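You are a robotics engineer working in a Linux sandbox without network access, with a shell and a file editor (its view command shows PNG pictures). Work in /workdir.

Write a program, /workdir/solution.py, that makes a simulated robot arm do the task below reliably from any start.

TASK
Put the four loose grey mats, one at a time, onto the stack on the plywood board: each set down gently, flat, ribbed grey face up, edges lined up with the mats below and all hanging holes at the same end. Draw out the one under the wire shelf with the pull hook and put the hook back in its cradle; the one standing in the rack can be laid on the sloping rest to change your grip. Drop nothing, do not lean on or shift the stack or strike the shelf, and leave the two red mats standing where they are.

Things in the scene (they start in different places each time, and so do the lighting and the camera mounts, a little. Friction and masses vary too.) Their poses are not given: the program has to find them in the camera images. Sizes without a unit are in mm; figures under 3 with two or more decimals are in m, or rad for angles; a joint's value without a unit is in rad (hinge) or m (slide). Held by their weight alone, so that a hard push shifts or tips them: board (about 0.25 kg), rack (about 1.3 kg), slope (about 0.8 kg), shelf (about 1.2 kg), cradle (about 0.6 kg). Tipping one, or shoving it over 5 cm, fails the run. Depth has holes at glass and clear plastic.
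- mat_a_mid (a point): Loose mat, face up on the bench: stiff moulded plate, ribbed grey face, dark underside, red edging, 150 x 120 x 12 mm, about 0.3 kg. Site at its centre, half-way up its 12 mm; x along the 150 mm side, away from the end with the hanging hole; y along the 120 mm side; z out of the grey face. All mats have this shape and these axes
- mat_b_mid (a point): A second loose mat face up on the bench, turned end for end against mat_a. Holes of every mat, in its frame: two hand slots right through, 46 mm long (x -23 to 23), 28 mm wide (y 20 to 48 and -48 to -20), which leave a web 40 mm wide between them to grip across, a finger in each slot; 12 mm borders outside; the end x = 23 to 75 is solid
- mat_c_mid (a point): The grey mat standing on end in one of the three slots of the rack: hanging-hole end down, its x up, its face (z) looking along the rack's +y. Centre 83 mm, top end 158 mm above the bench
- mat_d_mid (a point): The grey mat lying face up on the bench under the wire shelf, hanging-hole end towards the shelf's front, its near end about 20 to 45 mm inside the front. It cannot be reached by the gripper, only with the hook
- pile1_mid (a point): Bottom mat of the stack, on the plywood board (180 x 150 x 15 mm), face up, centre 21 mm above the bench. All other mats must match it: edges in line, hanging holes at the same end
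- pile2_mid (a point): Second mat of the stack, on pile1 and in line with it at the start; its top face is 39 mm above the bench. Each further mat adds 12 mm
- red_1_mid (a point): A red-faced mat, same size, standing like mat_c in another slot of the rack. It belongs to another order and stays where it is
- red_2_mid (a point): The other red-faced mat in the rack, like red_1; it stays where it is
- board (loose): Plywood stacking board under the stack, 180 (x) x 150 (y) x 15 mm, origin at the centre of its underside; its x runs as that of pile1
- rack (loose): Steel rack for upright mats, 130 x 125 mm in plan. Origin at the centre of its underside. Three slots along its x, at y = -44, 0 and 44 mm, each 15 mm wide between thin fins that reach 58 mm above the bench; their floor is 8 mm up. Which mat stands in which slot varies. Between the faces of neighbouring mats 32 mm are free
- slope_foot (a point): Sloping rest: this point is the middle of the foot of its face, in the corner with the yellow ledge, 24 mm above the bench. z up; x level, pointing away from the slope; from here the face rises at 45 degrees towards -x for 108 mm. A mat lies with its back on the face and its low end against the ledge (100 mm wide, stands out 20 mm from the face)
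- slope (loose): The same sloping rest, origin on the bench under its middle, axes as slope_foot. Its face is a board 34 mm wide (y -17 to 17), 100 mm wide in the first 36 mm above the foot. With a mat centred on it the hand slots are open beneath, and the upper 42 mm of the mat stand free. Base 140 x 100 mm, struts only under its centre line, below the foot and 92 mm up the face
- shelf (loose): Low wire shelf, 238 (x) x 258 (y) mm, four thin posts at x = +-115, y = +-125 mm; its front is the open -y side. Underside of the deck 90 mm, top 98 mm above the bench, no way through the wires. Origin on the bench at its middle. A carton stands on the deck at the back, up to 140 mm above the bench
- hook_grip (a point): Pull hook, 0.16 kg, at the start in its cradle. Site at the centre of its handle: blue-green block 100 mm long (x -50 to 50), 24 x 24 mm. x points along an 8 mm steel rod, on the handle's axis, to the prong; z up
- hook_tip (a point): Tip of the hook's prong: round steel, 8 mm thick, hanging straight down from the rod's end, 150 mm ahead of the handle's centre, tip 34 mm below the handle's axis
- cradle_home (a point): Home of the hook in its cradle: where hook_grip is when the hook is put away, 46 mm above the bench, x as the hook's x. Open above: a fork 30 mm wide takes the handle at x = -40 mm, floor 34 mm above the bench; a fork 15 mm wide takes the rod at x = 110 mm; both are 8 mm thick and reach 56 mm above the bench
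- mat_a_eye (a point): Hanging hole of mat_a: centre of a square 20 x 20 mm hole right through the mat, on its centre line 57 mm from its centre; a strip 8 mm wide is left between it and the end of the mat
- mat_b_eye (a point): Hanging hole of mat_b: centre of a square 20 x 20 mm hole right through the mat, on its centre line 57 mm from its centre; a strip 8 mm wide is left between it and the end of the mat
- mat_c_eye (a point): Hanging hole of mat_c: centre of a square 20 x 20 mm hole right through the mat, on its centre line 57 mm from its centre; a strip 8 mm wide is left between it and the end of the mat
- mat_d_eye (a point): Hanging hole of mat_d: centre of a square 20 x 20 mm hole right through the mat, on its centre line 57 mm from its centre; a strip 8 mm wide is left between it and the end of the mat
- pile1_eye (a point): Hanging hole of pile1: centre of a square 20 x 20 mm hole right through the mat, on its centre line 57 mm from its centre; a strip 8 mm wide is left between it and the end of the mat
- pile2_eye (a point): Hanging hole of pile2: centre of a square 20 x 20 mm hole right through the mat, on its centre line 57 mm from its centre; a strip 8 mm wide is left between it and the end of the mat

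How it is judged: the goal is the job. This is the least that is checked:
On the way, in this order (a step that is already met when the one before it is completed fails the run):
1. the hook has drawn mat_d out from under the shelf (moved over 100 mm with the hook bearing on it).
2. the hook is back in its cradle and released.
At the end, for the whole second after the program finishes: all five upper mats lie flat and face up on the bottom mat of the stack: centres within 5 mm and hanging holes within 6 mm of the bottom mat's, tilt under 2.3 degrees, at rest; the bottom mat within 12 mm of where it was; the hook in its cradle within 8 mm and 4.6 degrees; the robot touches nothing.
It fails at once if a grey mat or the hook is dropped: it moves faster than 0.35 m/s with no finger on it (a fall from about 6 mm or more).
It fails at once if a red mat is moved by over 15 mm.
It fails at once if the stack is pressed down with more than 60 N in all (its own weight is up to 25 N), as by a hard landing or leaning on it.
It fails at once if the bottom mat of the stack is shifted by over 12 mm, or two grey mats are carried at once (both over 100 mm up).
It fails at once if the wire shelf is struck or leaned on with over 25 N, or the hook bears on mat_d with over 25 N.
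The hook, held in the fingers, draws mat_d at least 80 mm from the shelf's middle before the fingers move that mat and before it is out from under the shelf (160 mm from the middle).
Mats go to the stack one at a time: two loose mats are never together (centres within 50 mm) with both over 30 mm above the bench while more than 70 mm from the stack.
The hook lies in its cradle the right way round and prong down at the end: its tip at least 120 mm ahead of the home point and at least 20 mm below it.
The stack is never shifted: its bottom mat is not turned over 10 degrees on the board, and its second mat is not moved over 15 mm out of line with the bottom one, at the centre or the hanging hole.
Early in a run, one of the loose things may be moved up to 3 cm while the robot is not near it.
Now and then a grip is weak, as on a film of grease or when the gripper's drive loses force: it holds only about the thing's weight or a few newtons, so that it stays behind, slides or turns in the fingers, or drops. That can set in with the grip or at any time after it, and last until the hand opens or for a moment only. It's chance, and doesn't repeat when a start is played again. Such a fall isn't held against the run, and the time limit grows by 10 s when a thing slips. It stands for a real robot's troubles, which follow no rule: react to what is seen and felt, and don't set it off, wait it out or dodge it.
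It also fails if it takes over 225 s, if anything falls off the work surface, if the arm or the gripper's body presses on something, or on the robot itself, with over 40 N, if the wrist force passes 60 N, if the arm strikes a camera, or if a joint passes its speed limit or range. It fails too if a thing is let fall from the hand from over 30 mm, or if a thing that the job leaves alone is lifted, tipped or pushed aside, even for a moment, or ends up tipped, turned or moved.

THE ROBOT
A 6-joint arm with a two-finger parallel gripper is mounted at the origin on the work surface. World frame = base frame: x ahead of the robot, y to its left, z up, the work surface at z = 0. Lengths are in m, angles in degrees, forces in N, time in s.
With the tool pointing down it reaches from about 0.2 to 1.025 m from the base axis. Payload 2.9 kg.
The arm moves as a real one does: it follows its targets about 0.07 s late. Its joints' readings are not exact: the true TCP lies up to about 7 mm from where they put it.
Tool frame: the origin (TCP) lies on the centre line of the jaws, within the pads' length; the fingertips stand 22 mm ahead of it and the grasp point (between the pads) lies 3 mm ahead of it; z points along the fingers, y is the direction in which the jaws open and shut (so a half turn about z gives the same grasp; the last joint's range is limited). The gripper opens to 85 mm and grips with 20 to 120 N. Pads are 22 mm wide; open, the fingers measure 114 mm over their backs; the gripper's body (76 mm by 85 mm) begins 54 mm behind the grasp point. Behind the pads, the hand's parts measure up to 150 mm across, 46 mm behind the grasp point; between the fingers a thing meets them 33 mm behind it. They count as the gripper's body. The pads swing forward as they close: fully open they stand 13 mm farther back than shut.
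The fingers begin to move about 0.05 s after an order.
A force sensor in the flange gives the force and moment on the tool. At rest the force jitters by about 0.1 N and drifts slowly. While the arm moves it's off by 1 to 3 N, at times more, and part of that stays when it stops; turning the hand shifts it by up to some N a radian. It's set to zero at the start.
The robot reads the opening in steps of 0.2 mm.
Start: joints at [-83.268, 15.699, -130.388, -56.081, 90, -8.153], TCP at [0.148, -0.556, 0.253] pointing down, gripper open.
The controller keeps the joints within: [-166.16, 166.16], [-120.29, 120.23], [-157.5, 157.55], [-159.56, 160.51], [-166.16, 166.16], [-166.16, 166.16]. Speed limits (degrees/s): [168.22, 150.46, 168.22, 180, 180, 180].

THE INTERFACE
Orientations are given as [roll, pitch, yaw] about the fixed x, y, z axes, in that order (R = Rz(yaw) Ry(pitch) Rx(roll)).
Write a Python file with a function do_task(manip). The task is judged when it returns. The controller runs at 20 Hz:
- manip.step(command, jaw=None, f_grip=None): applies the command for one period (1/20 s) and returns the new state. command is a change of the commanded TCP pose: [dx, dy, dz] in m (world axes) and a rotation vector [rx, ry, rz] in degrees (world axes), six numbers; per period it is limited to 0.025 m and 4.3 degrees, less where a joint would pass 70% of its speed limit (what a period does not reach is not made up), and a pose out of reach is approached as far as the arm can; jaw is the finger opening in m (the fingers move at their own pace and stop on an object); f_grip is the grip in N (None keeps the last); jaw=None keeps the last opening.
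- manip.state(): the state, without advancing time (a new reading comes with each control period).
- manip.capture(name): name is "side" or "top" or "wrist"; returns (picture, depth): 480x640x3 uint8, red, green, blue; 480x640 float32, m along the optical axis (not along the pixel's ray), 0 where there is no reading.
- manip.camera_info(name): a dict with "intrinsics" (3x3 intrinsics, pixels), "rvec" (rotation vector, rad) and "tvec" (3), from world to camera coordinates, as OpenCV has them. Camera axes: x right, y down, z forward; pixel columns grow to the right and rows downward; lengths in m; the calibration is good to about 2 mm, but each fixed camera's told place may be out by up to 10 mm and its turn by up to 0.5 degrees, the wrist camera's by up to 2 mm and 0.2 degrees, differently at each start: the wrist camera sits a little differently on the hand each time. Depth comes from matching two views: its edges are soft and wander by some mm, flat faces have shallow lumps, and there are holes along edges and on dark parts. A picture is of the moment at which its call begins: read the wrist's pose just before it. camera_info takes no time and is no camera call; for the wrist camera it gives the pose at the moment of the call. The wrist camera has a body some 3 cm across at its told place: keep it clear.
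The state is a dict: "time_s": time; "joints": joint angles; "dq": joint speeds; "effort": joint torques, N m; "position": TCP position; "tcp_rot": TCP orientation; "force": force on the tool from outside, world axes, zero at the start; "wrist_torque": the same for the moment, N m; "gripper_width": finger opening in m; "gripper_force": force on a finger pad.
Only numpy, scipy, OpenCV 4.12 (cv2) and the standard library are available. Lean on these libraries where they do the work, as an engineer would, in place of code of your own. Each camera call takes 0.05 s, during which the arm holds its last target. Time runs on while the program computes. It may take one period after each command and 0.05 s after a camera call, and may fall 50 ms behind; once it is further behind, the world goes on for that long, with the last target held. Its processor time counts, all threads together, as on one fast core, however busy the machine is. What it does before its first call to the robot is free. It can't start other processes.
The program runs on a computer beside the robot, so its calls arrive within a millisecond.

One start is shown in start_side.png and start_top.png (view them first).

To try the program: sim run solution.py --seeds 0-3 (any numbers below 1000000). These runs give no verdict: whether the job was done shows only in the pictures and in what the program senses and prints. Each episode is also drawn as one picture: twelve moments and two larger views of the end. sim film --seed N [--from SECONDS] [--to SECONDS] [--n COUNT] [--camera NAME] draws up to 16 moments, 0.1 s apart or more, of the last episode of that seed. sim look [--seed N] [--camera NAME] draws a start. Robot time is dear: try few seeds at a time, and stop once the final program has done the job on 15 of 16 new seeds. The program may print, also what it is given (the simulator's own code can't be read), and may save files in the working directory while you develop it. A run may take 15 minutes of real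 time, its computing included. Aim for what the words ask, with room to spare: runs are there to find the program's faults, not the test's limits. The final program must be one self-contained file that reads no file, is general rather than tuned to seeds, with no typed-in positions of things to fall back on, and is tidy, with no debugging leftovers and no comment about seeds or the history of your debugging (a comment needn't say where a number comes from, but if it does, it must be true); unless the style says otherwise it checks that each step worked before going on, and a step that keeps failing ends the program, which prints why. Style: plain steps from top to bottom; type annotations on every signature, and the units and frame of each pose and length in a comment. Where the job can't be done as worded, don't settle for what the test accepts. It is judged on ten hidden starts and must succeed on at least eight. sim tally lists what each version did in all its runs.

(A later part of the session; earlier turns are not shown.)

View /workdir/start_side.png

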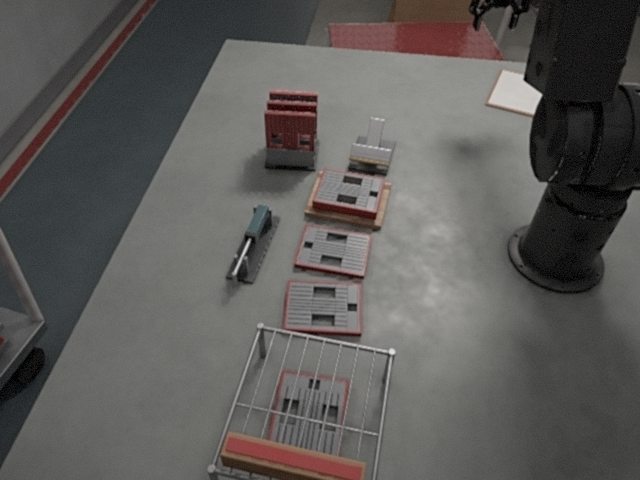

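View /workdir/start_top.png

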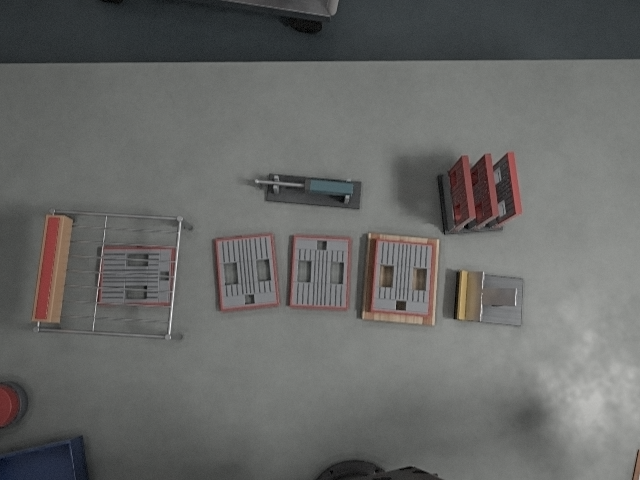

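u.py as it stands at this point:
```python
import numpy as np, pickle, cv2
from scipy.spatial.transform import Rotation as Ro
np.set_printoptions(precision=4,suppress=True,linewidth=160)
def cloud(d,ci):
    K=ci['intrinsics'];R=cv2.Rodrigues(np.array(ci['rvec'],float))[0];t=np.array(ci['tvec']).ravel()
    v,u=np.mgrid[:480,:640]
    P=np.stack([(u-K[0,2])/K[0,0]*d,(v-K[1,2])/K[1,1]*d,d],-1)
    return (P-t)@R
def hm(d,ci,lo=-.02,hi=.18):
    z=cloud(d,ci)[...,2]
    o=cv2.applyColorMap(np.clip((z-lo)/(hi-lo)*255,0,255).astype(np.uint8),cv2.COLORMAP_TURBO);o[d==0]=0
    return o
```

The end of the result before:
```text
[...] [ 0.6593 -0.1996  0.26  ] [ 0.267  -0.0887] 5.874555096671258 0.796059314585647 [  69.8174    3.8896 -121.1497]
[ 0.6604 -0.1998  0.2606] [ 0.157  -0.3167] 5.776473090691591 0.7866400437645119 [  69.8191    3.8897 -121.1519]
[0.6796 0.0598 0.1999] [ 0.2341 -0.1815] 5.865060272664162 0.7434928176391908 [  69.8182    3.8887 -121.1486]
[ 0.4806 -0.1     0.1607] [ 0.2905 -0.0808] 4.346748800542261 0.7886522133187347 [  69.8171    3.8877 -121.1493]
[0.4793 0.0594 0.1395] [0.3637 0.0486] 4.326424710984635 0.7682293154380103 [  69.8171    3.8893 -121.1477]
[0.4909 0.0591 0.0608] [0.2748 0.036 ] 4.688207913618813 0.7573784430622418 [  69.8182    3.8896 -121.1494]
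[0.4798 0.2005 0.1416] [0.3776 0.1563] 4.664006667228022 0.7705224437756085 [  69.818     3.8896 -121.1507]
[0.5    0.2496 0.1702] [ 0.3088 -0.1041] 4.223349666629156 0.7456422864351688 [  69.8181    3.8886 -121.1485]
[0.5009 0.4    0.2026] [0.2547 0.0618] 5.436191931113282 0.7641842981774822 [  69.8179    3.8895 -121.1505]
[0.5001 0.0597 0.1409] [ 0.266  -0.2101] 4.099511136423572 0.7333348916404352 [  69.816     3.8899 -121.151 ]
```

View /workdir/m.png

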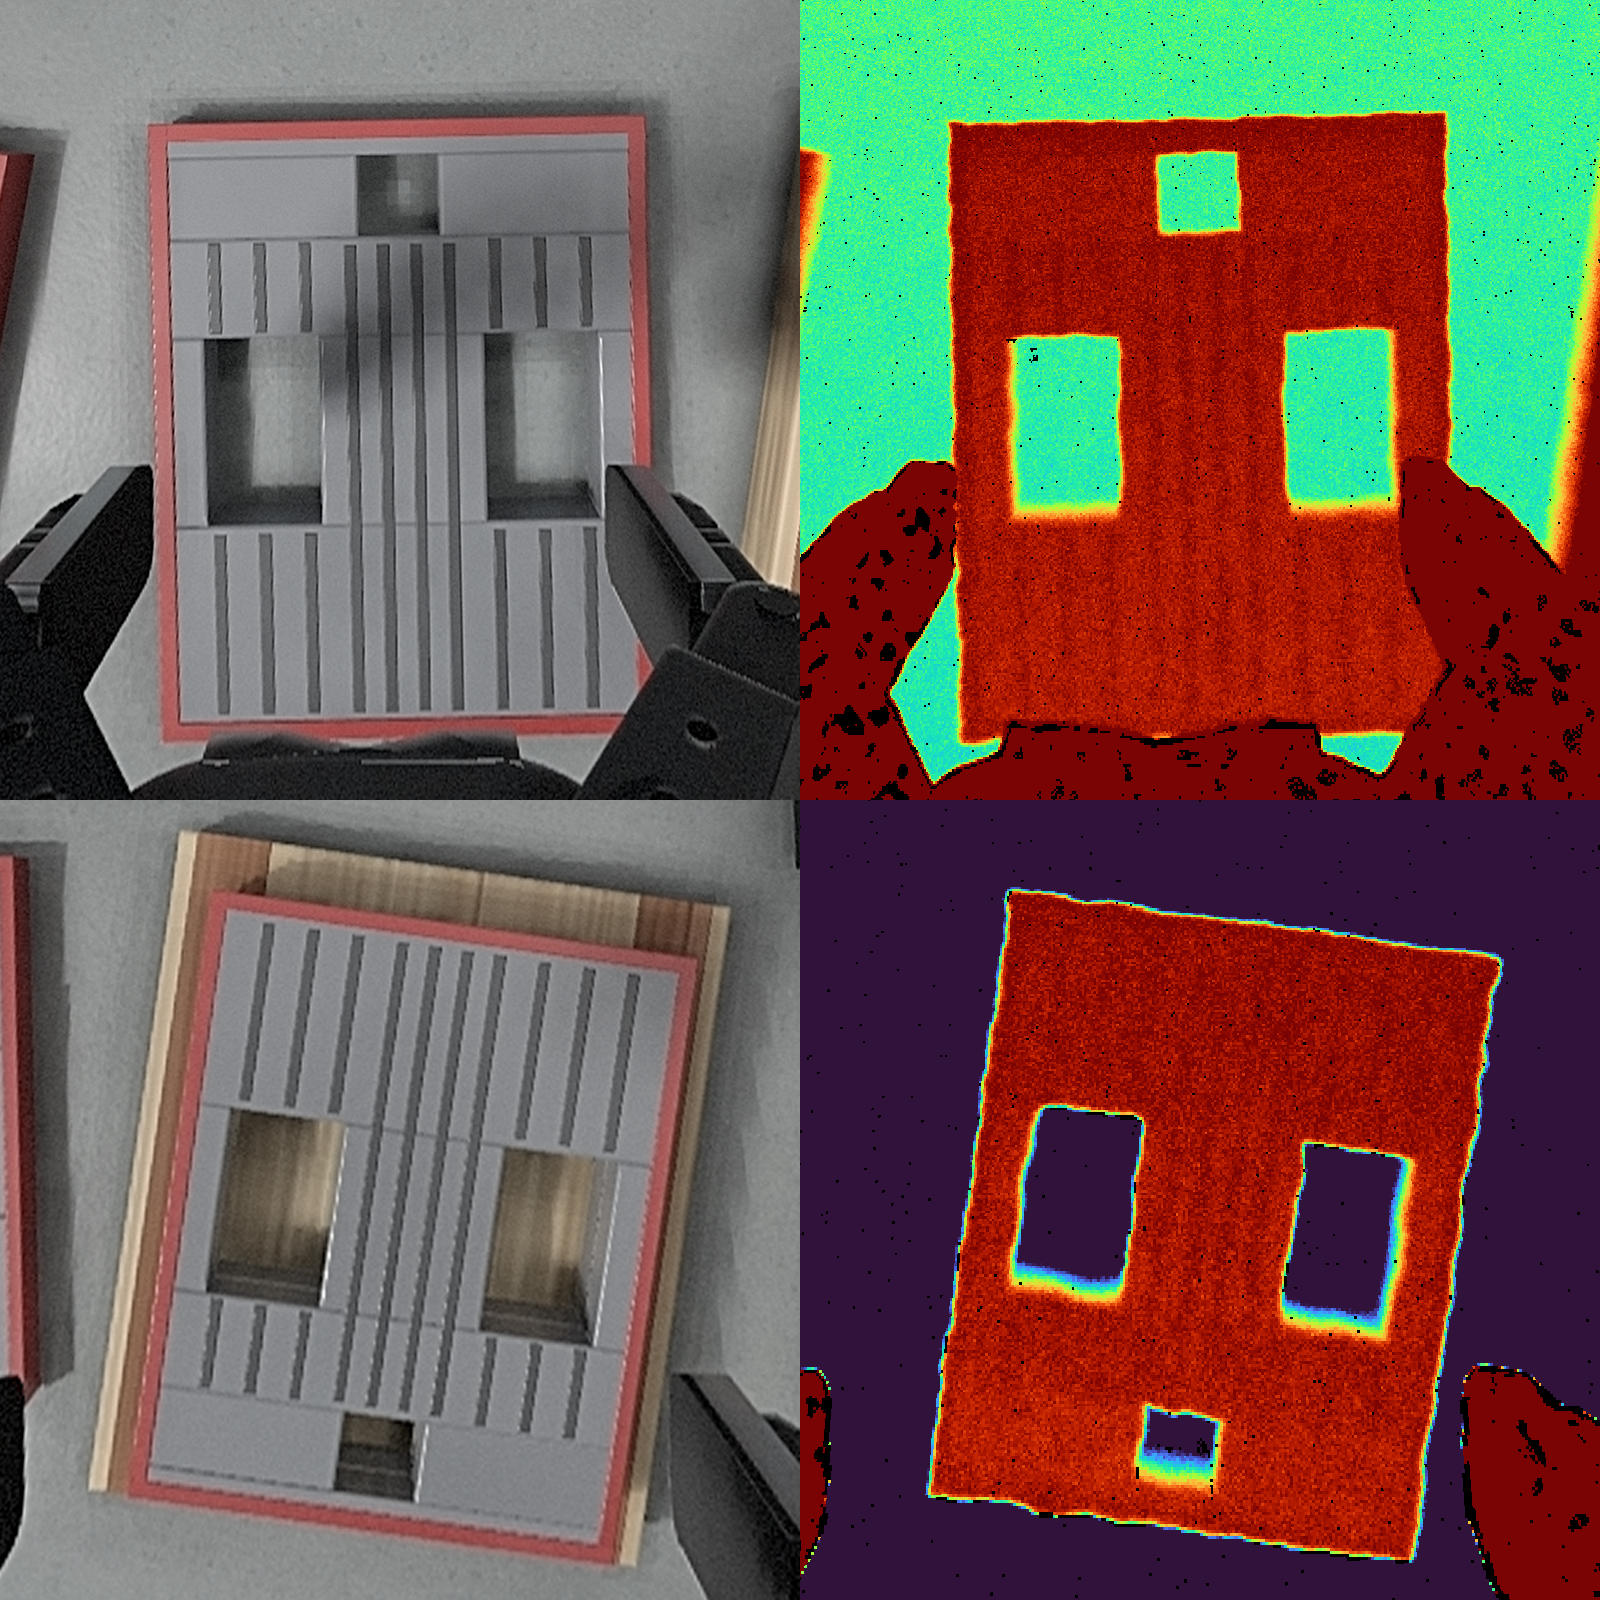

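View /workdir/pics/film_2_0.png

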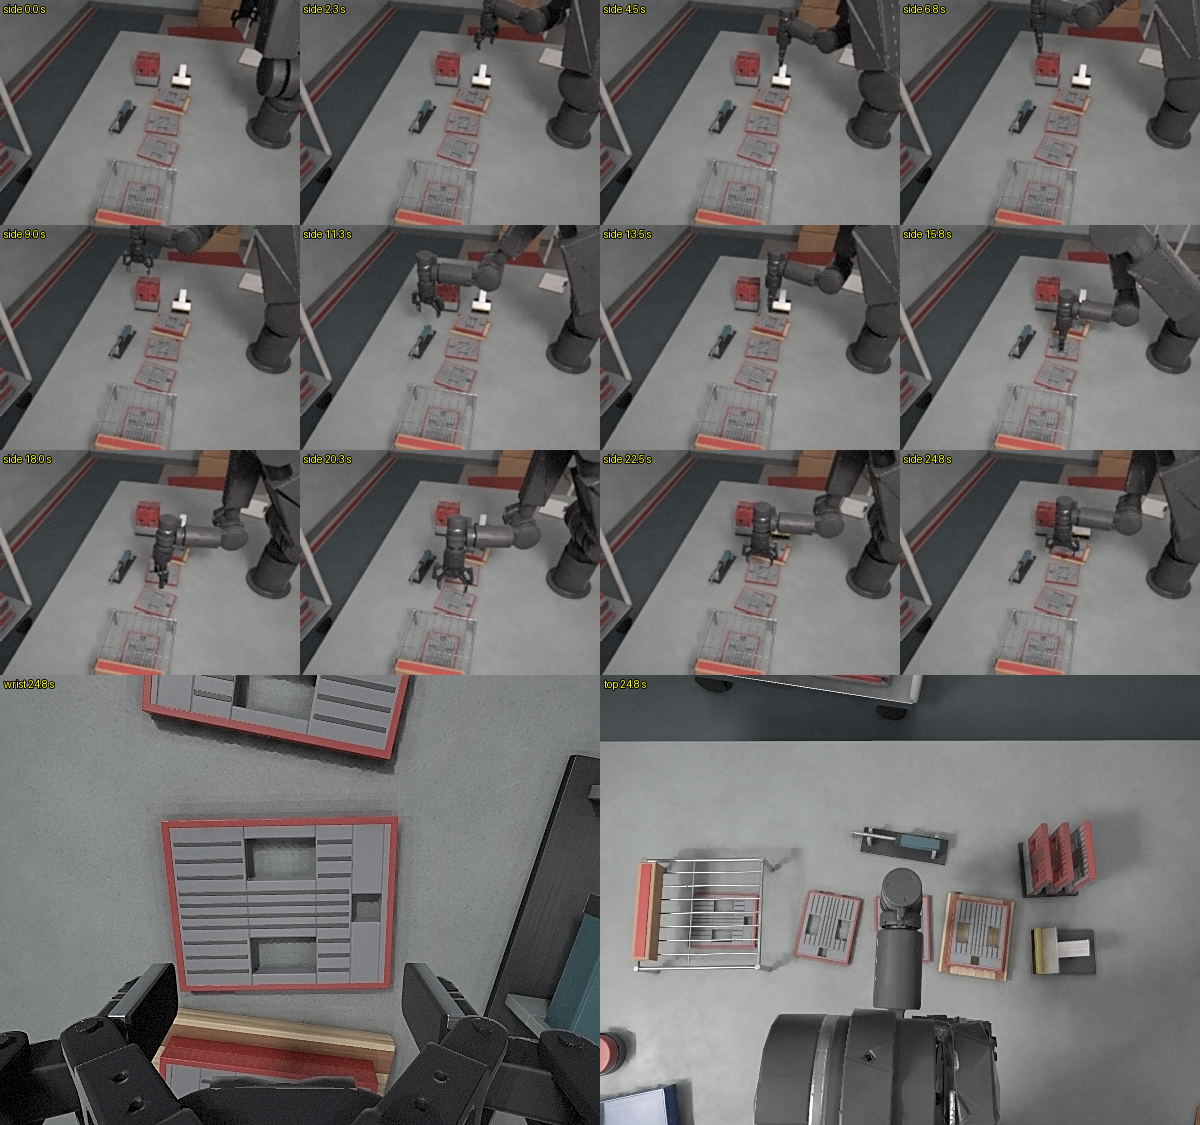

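```bash
cd /workdir; cat > p2.py <<'E'
import numpy as np, pickle, cv2, time, os
from scipy.spatial.transform import Rotation as Ro
np.set_printoptions(precision=3,suppress=True)
def do_task(m):
    s=m.state(); out={}
    for n in ['top','side','wrist']:
        ci=m.camera_info(n); im,d=m.capture(n); out[n]=(im,d,ci,s)
    for w in (.054,.04,.026):
        for k in range(10): s=m.step(np.zeros(6),jaw=w)
        ci=m.camera_info('wrist'); im,d=m.capture('wrist'); out[w]=(im,d,ci,s)
    pickle.dump(out,open('d/s_%d.pkl'%int(out['top'][2]['intrinsics'][0,0]*1000),'wb'))
E
sim run p2.py --seeds 1-10 | grep -v peaks; cat > p3.py <<'E'
import numpy as np, pickle, cv2
from scipy.spatial.transform import Rotation as Ro
np.set_printoptions(precision=3,suppress=True)
def do_task(m):
    s=m.state(); cp=np.array(s['position'])
    def mv(p,T):
        nonlocal cp
        dp=np.array(p)-cp;t=np.linspace(0,1,int(T*20)+1);u=(1-np.cos(np.pi*t))/2
        for du in np.diff(u): m.step(np.r_[dp*du,0,0,0],jaw=.04)
        cp=np.array(p)
    mv([.2,-.52,.08],1.2)
    e=[]
    for k in range(30): s=m.step(np.zeros(6));e.append((s['position']-cp)*1e3)
    print(np.array(e)[::3])
    ci=m.camera_info('wrist');im,d=m.capture('wrist')
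    K=ci['intrinsics'];R=cv2.Rodrigues(np.array(ci['rvec'],float))[0];t=np.array(ci['tvec']).ravel()
    v,u=np.mgrid[:480,:640]
    P=(np.stack([(u-K[0,2])/K[0,0]*d,(v-K[1,2])/K[1,1]*d,d],-1)-t)@R
    z=np.median(P[(d>0)&(np.linalg.norm(P[...,:2]-cp[:2],axis=-1)<.04)&(P[...,2]<.02)][:,2]);print('bench',z*1e3,s['gripper_width'])
    pickle.dump((im,d,ci,s),open('d/t_%d.pkl'%int(K[0,0]*1000),'wb'));print(int(K[0,0]*1000))
    mv([.2,-.52,z+.029],.8)
    for k in range(6): s=m.step(np.zeros(6))
    f0=s['force'];rows=[]
    for k in range(60):
        s=m.step([0,0,-.0005,0,0,0]);cp[2]-=.0005
        rows.append(np.r_[(cp[2]-z)*1e3,(s['position'][2]-z)*1e3,s['force']-f0])
        if (s['force']-f0)[2]>4:break
    for k in range(8):
        s=m.step(np.zeros(6));rows.append(np.r_[(cp[2]-z)*1e3,(s['position'][2]-z)*1e3,s['force']-f0])
    print(np.array(rows)[-15:])
E
sim run p3.py --seeds 1-3
```

```text
seed 1: ran (3.1 s)
seed 2: ran (3.1 s)
seed 3: ran (3.1 s)
seed 4: ran (3.1 s)
seed 5: ran (3.1 s)
seed 6: ran (3.1 s)
seed 7: ran (3.1 s)
seed 8: ran (3.1 s)
seed 9: ran (3.1 s)
seed 10: ran (3.1 s)
seed 1 drawn, picture: /workdir/pics/film_12_1.png
seed 2 drawn, picture: /workdir/pics/film_12_2.png
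seed 3 drawn, picture: /workdir/pics/film_12_3.png
seed 4 drawn, picture: /workdir/pics/film_12_4.png
seed 5 drawn, picture: /workdir/pics/film_12_5.png
seed 6 drawn, picture: /workdir/pics/film_12_6.png
seed 7 drawn, picture: /workdir/pics/film_12_7.png
seed 8 drawn, picture: /workdir/pics/film_12_8.png
seed 9 drawn, picture: /workdir/pics/film_12_9.png
seed 10 drawn, picture: /workdir/pics/film_12_10.png
10 run
seed 1: stopped at 5.02 s: the force at the wrist passed 60 N (5.02 s)
  peaks (forces smoothed over 0.04 s; joint_speed as a share of its limit): {'wrist_N': 60.85, 'joint_speed': 0.26}
  printed:
    [[-0.633 -1.823  0.061]
     [-0.453 -0.69  -0.296]
     [-0.329 -0.264 -0.392]
     [-0.14  -0.144 -0.386]
     [-0.068 -0.015 -0.411]
     [-0.046  0.023 -0.421]
     [-0.045  0.035 -0.42 ]
     [-0.047  0.039 -0.419]
     [ 0.012 -0.225  0.215]
     [ 0.064 -0.436  0.725]]
    bench 4.467843690515722 0.039996000000000004
    409413
seed 2: ran (6.6 s)
  peaks (forces smoothed over 0.04 s; joint_speed as a share of its limit): {'wrist_N': 55.28, 'joint_speed': 0.26}
  printed:
    [[-0.637 -1.824  0.056]
     [-0.455 -0.69  -0.297]
     [-0.33  -0.263 -0.391]
     [-0.141 -0.146 -0.384]
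     [-0.067 -0.017 -0.411]
     [-0.049  0.022 -0.42 ]
     [-0.046  0.03  -0.416]
     [-0.048  0.044 -0.425]
     [ 0.011 -0.226  0.218]
     [ 0.059 -0.443  0.727]]
    bench 4.713715843477724 0.039996000000000004
    409413
    [[21.5   22.668  0.103 -0.024 -0.076]
     [21.    22.184  0.363 -0.37  -0.251]
     [20.5   21.691 -0.106 -0.352  0.084]
     [20.    21.19  -0.071  0.04  -0.345]
     [19.5   20.68   0.204  0.01  -0.271]
     [19.    20.164  0.393  0.02  -0.588]
     [18.5   19.734 -2.08   5.422 13.326]
     [18.5   19.637 -7.471 24.866 36.162]
     [18.5   19.613 -9.169 31.796 44.389]
     [18.5   19.614 -9.482 31.994 43.994]
     [18.5   19.615 -9.142 31.905 43.782]
     [18.5   19.617 -9.386 31.887 43.734]
     [18.5   19.613 -9.27  32.426 43.501]
     [18.5   19.611 -9.349 32.047 43.825]
     [18.5   19.616 -9.288 32.109 43.679]]
seed 3: ran (6.7 s)
  peaks (forces smoothed over 0.04 s; joint_speed as a share of its limit): {'wrist_N': 58.77, 'joint_speed': 0.26}
  printed:
    [[-0.637 -1.827  0.061]
     [-0.455 -0.692 -0.297]
     [-0.331 -0.264 -0.391]
     [-0.141 -0.141 -0.387]
     [-0.069 -0.017 -0.409]
     [-0.047  0.02  -0.415]
     [-0.045  0.034 -0.422]
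     [-0.05   0.037 -0.42 ]
     [ 0.011 -0.225  0.215]
     [ 0.058 -0.442  0.728]]
    bench 5.6262484210496915 0.039996000000000004
    409413
    [[20.5   21.692  0.168  0.596  0.783]
     [20.    21.191  0.482  0.113  0.323]
     [19.5   20.675  0.133  0.208 -0.077]
     [19.    20.162  0.004  0.656  0.029]
     [18.5   19.642 -0.206  0.272  0.218]
     [18.    19.131 -0.348  0.285  0.317]
     [17.5   18.787 -3.615 11.148 20.819]
     [17.5   18.714 -7.721 27.427 40.232]
     [17.5   18.686 -9.277 33.92  47.671]
     [17.5   18.687 -9.492 34.245 46.588]
     [17.5   18.689 -9.41  34.055 46.725]
     [17.5   18.691 -9.688 34.328 46.834]
     [17.5   18.692 -9.765 34.141 46.814]
     [17.5   18.691 -9.162 34.415 46.684]
     [17.5   18.692 -9.533 34.161 47.013]]
seed 1 drawn, picture: /workdir/pics/film_15_1.png
seed 2 drawn, picture: /workdir/pics/film_15_2.png
seed 3 drawn, picture: /workdir/pics/film_15_3.png
3 run
```

```bash
cd /workdir; ls d; cat > a2.py <<'E'
from u import *
import glob
o=pickle.load(open(glob.glob('d/s_*')[0],'rb'))
ims=[]
for k in ['wrist',.054,.04,.026]:
    im,d,ci,s=o[k];Rt=Ro.from_euler('xyz',s['tcp_rot'],degrees=True).as_matrix()
    X=(cloud(d,ci)[d>0]-s['position'])@Rt*1e3;X=X[X[:,2]<40]
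    print(k,s['gripper_width'])
    row=[]
    for a,b in [(1,2),(1,0)]:
        I=np.zeros((480,640),np.float32);u=(X[:,a]*4+320).astype(int);v=(X[:,b]*4+320).astype(int);ok=(u>=0)&(u<640)&(v>=0)&(v<480)
        np.add.at(I,(v[ok],u[ok]),1);I=cv2.cvtColor(np.clip(I*90,0,255).astype(np.uint8),cv2.COLOR_GRAY2BGR)
        I[::40,:,2]=120;I[:,::40,2]=120;I[320,:,1]=200;I[:,320,1]=200;row.append(I)
    ims.append(np.hstack([np.clip((im[...,::-1]/255.)**.6*255,0,255).astype(np.uint8)]+row))
cv2.imwrite('m.png',np.vstack(ims))
E
python3 a2.py
```

View /workdir/m.png

```text
p0.pkl
p1.pkl
s_574685.pkl
t_409413.pkl
wrist 0.08544600000000001
0.054 0.053934
0.04 0.039996000000000004
0.026 0.026058
```

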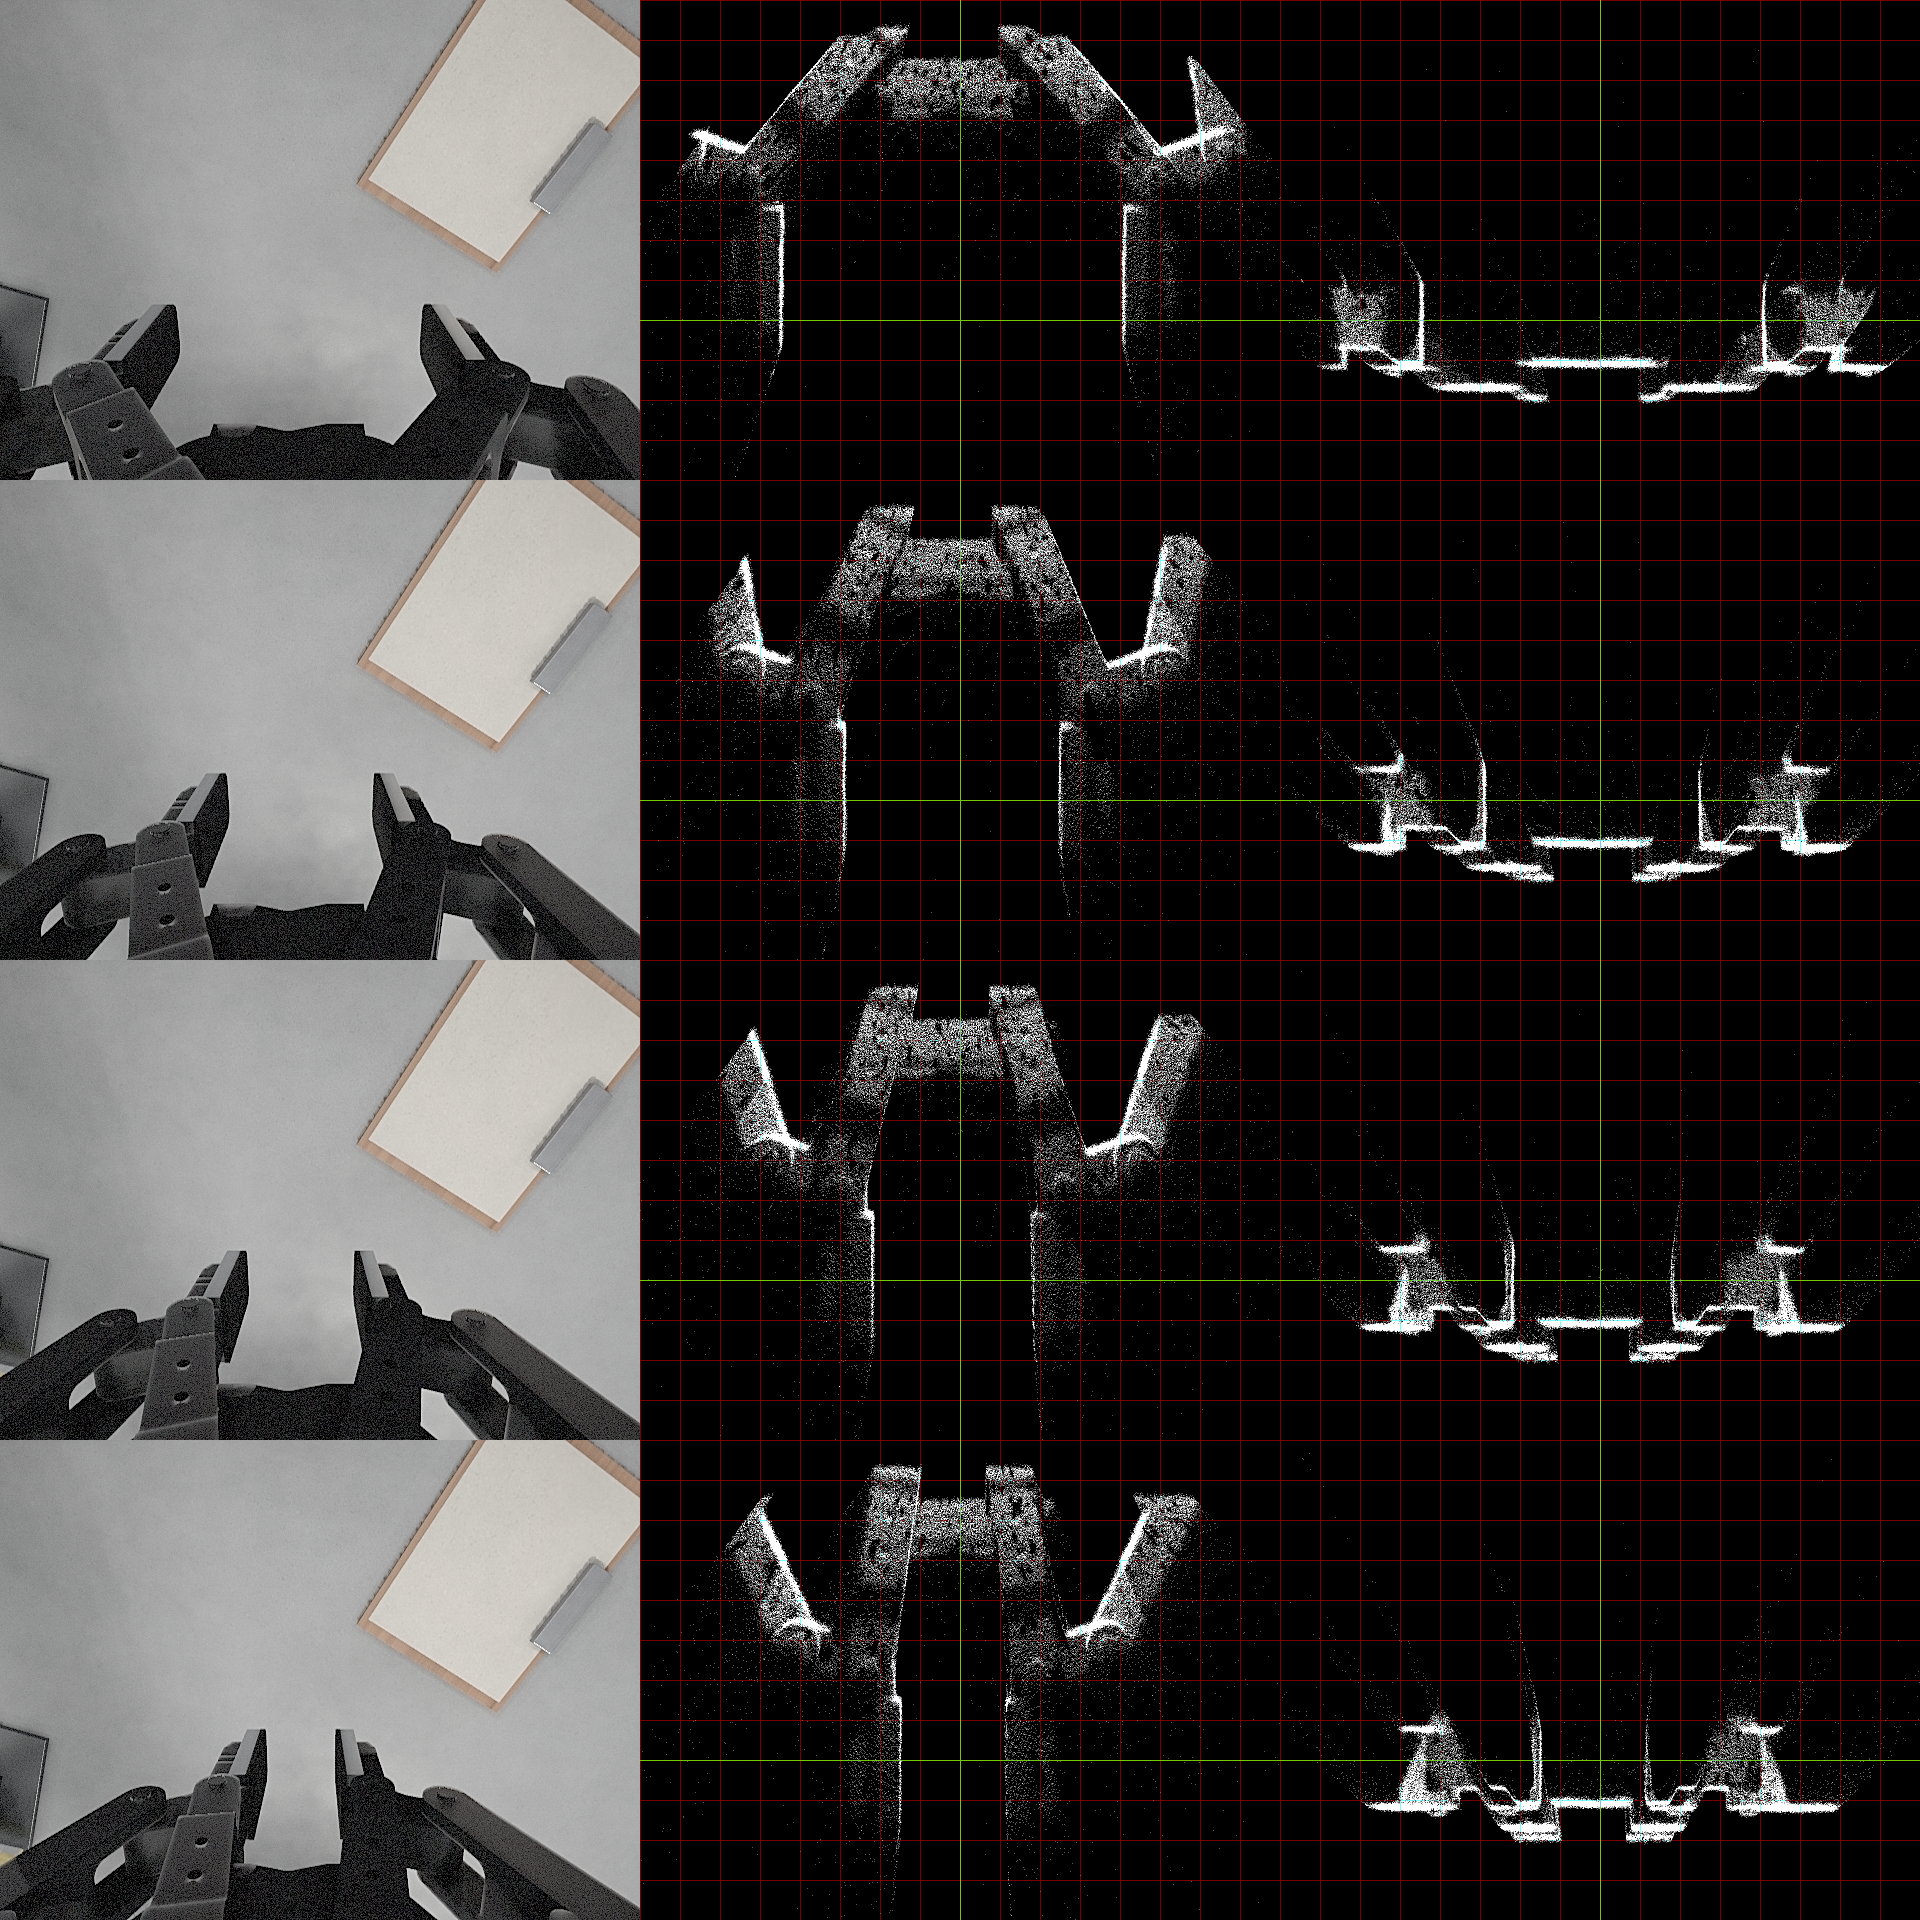

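```bash
cd /workdir; rm d/s_* d/t_*; cat > p2.py <<'E'
import numpy as np, pickle
def do_task(m):
    s=m.state(); out={}
    for n in ['top','wrist']:
        ci=m.camera_info(n); im,d=m.capture(n); out[n]=(im,d,ci,s)
    k=int(abs(out['top'][2]['tvec'][0])*1e7);print('KEY',k)
    pickle.dump(out,open('d/k_%d.pkl'%k,'wb'))
E
sim run p2.py --seeds 0-15 | awk '/^seed .*ran/{s=$2;sub(":","",s)} /KEY/{print "mv d/k_"$2".pkl d/s_"s".pkl"}' | sh; ls d; cat > a2.py <<'E'
from u import *
for i in range(16):
    im,d,ci,s=pickle.load(open(f'd/s_{i}.pkl','rb'))['wrist'];Rt=Ro.from_euler('xyz',s['tcp_rot'],degrees=True).as_matrix()
    X=(cloud(d,ci)[d>0]-s['position'])@Rt*1e3;X=X[X[:,2]<40]
    x,y,z=X.T
    m=(abs(x)<7)&(z>-22)&(z<0)&(abs(abs(y)-42.7)<5)
    l,r=np.median(y[m&(y<0)]),np.median(y[m&(y>0)]);b=(l+r)/2;ya=abs(y-b)
    pad=(ya>44)&(ya<47)
    mx=pad&(z>-22)&(z<0)&(abs(x-11)<5);mz=pad&(abs(x)<7)&(abs(z+28.5)<5)
    print(i,np.round([b,r-l,np.median(x[mx]),np.median(z[mz])],2),mx.sum(),mz.sum())
E
python3 a2.py
```

```text
p0.pkl
p1.pkl
s_0.pkl
s_1.pkl
s_10.pkl
s_11.pkl
s_12.pkl
s_13.pkl
s_14.pkl
s_15.pkl
s_2.pkl
s_3.pkl
s_4.pkl
s_5.pkl
s_6.pkl
s_7.pkl
s_8.pkl
s_9.pkl
0 [  0.07  85.48  10.97 -29.77] 700 73
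1 [ -1.94  85.56  11.38 -29.34] 714 69
2 [ -0.29  85.17  10.94 -29.06] 720 37
3 [ -0.45  85.42  12.46 -30.3 ] 726 28
4 [ -0.53  85.25  12.75 -27.9 ] 672 9
5 [ -0.12  85.2   13.82 -28.6 ] 690 1
6 [  0.11  85.7   12.17 -30.52] 722 39
7 [ -1.25  85.75  11.97 -29.36] 673 34
8 [ -1.37  85.57  11.74 -29.69] 695 46
9 [  0.29  85.3   12.25 -29.76] 691 28
10 [ -1.84  85.68  10.84 -27.99] 667 61
11 [ -0.03  85.45  10.67 -28.64] 695 66
12 [ -0.74  85.92  12.47 -29.68] 684 29
13 [  0.4   85.35  12.37 -30.15] 716 30
14 [  0.02  85.38  11.37 -29.52] 735 16
15 [ -2.42  85.57  12.51 -30.39] 658 27
```

```bash
cd /workdir; cat > a2.py <<'E'
from u import *
for i in range(16):
    im,d,ci,s=pickle.load(open(f'd/s_{i}.pkl','rb'))['wrist'];Rt=Ro.from_euler('xyz',s['tcp_rot'],degrees=True).as_matrix()
    X=(cloud(d,ci)[d>0]-s['position'])@Rt*1e3;X=X[X[:,2]<40]
    x,y,z=X.T
    m=(abs(x)<7)&(z>-22)&(z<0)&(abs(abs(y)-42.7)<5)
    l,r=np.median(y[m&(y<0)]),np.median(y[m&(y>0)]);b=(l+r)/2;ya=abs(y-b)
    pad=(ya>44)&(ya<47);mz=pad&(abs(x)<7)&(abs(z+28.5)<5)
    mk=(abs(ya-56)<3)&(abs(x)<5)&(abs(z+44)<6)
    print(i,np.round([b,np.median(z[mz]),np.median(z[mk]),np.median(z[mk&(y<0)]),np.median(z[mk&(y>0)]),z[mk].std()],2),mk.sum())
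ims=[]
for i in range(16):
    im,d,ci,s=pickle.load(open(f'd/s_{i}.pkl','rb'))['top'];ims.append(im[100:400,:,::-1])
cv2.imwrite('m.png',np.vstack([np.hstack(ims[7+i*3:10+i*3]) for i in range(3)]))
E
python3 a2.py
```

View /workdir/m.png

```text
0 [  0.07 -29.77 -45.08 -45.28 -44.84   0.92] 2117
1 [ -1.94 -29.34 -44.98 -45.14 -44.85   0.9 ] 2029
2 [ -0.29 -29.06 -44.77 -44.65 -44.88   0.87] 2260
3 [ -0.45 -30.3  -45.64 -45.82 -45.48   0.89] 2262
4 [ -0.53 -27.9  -43.34 -43.39 -43.29   0.87] 2063
5 [ -0.12 -28.6  -44.19 -44.26 -44.08   0.91] 1896
6 [  0.11 -30.52 -46.   -46.1  -45.88   0.92] 2267
7 [ -1.25 -29.36 -44.68 -44.68 -44.68   0.9 ] 2135
8 [ -1.37 -29.69 -45.06 -45.01 -45.09   0.88] 2118
9 [  0.29 -29.76 -45.32 -45.23 -45.4    0.92] 2161
10 [ -1.84 -27.99 -43.59 -43.76 -43.43   0.93] 2033
11 [ -0.03 -28.64 -44.16 -44.05 -44.32   0.93] 2166
12 [ -0.74 -29.68 -45.36 -45.56 -45.18   0.89] 2256
13 [  0.4  -30.15 -45.65 -45.54 -45.79   0.89] 2097
14 [  0.02 -29.52 -45.24 -45.37 -45.13   0.94] 2155
15 [ -2.42 -30.39 -45.82 -46.01 -45.59   0.91] 2070
```

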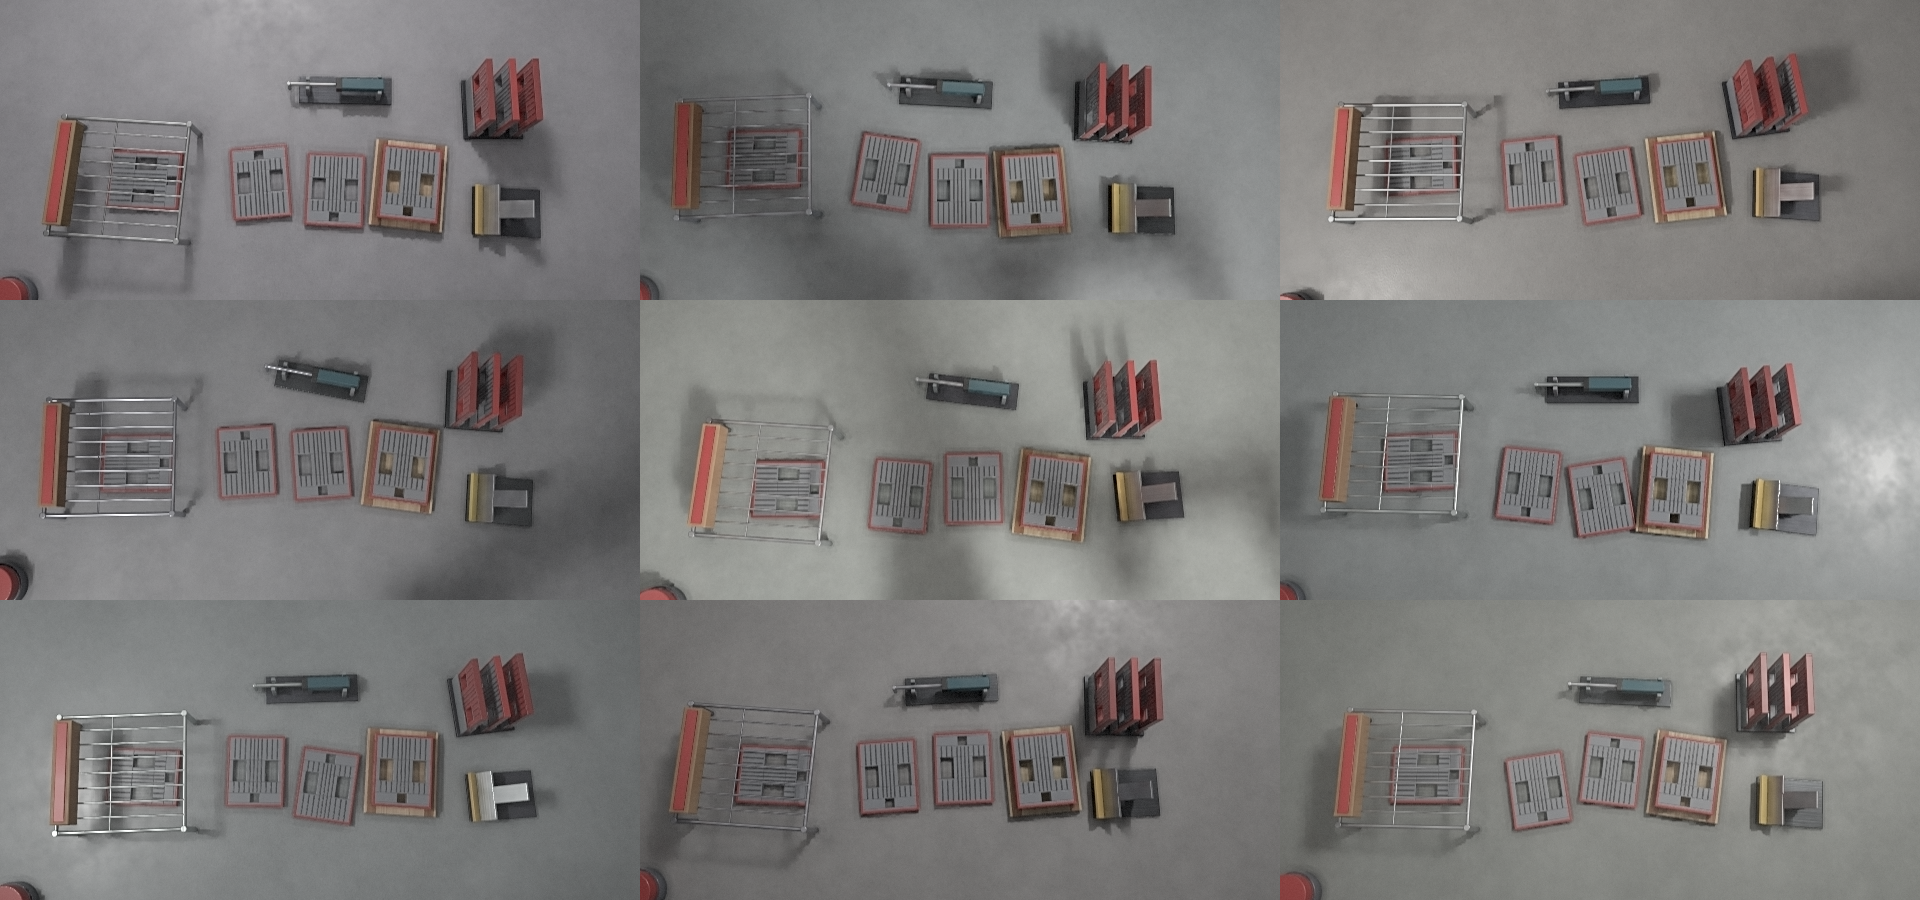

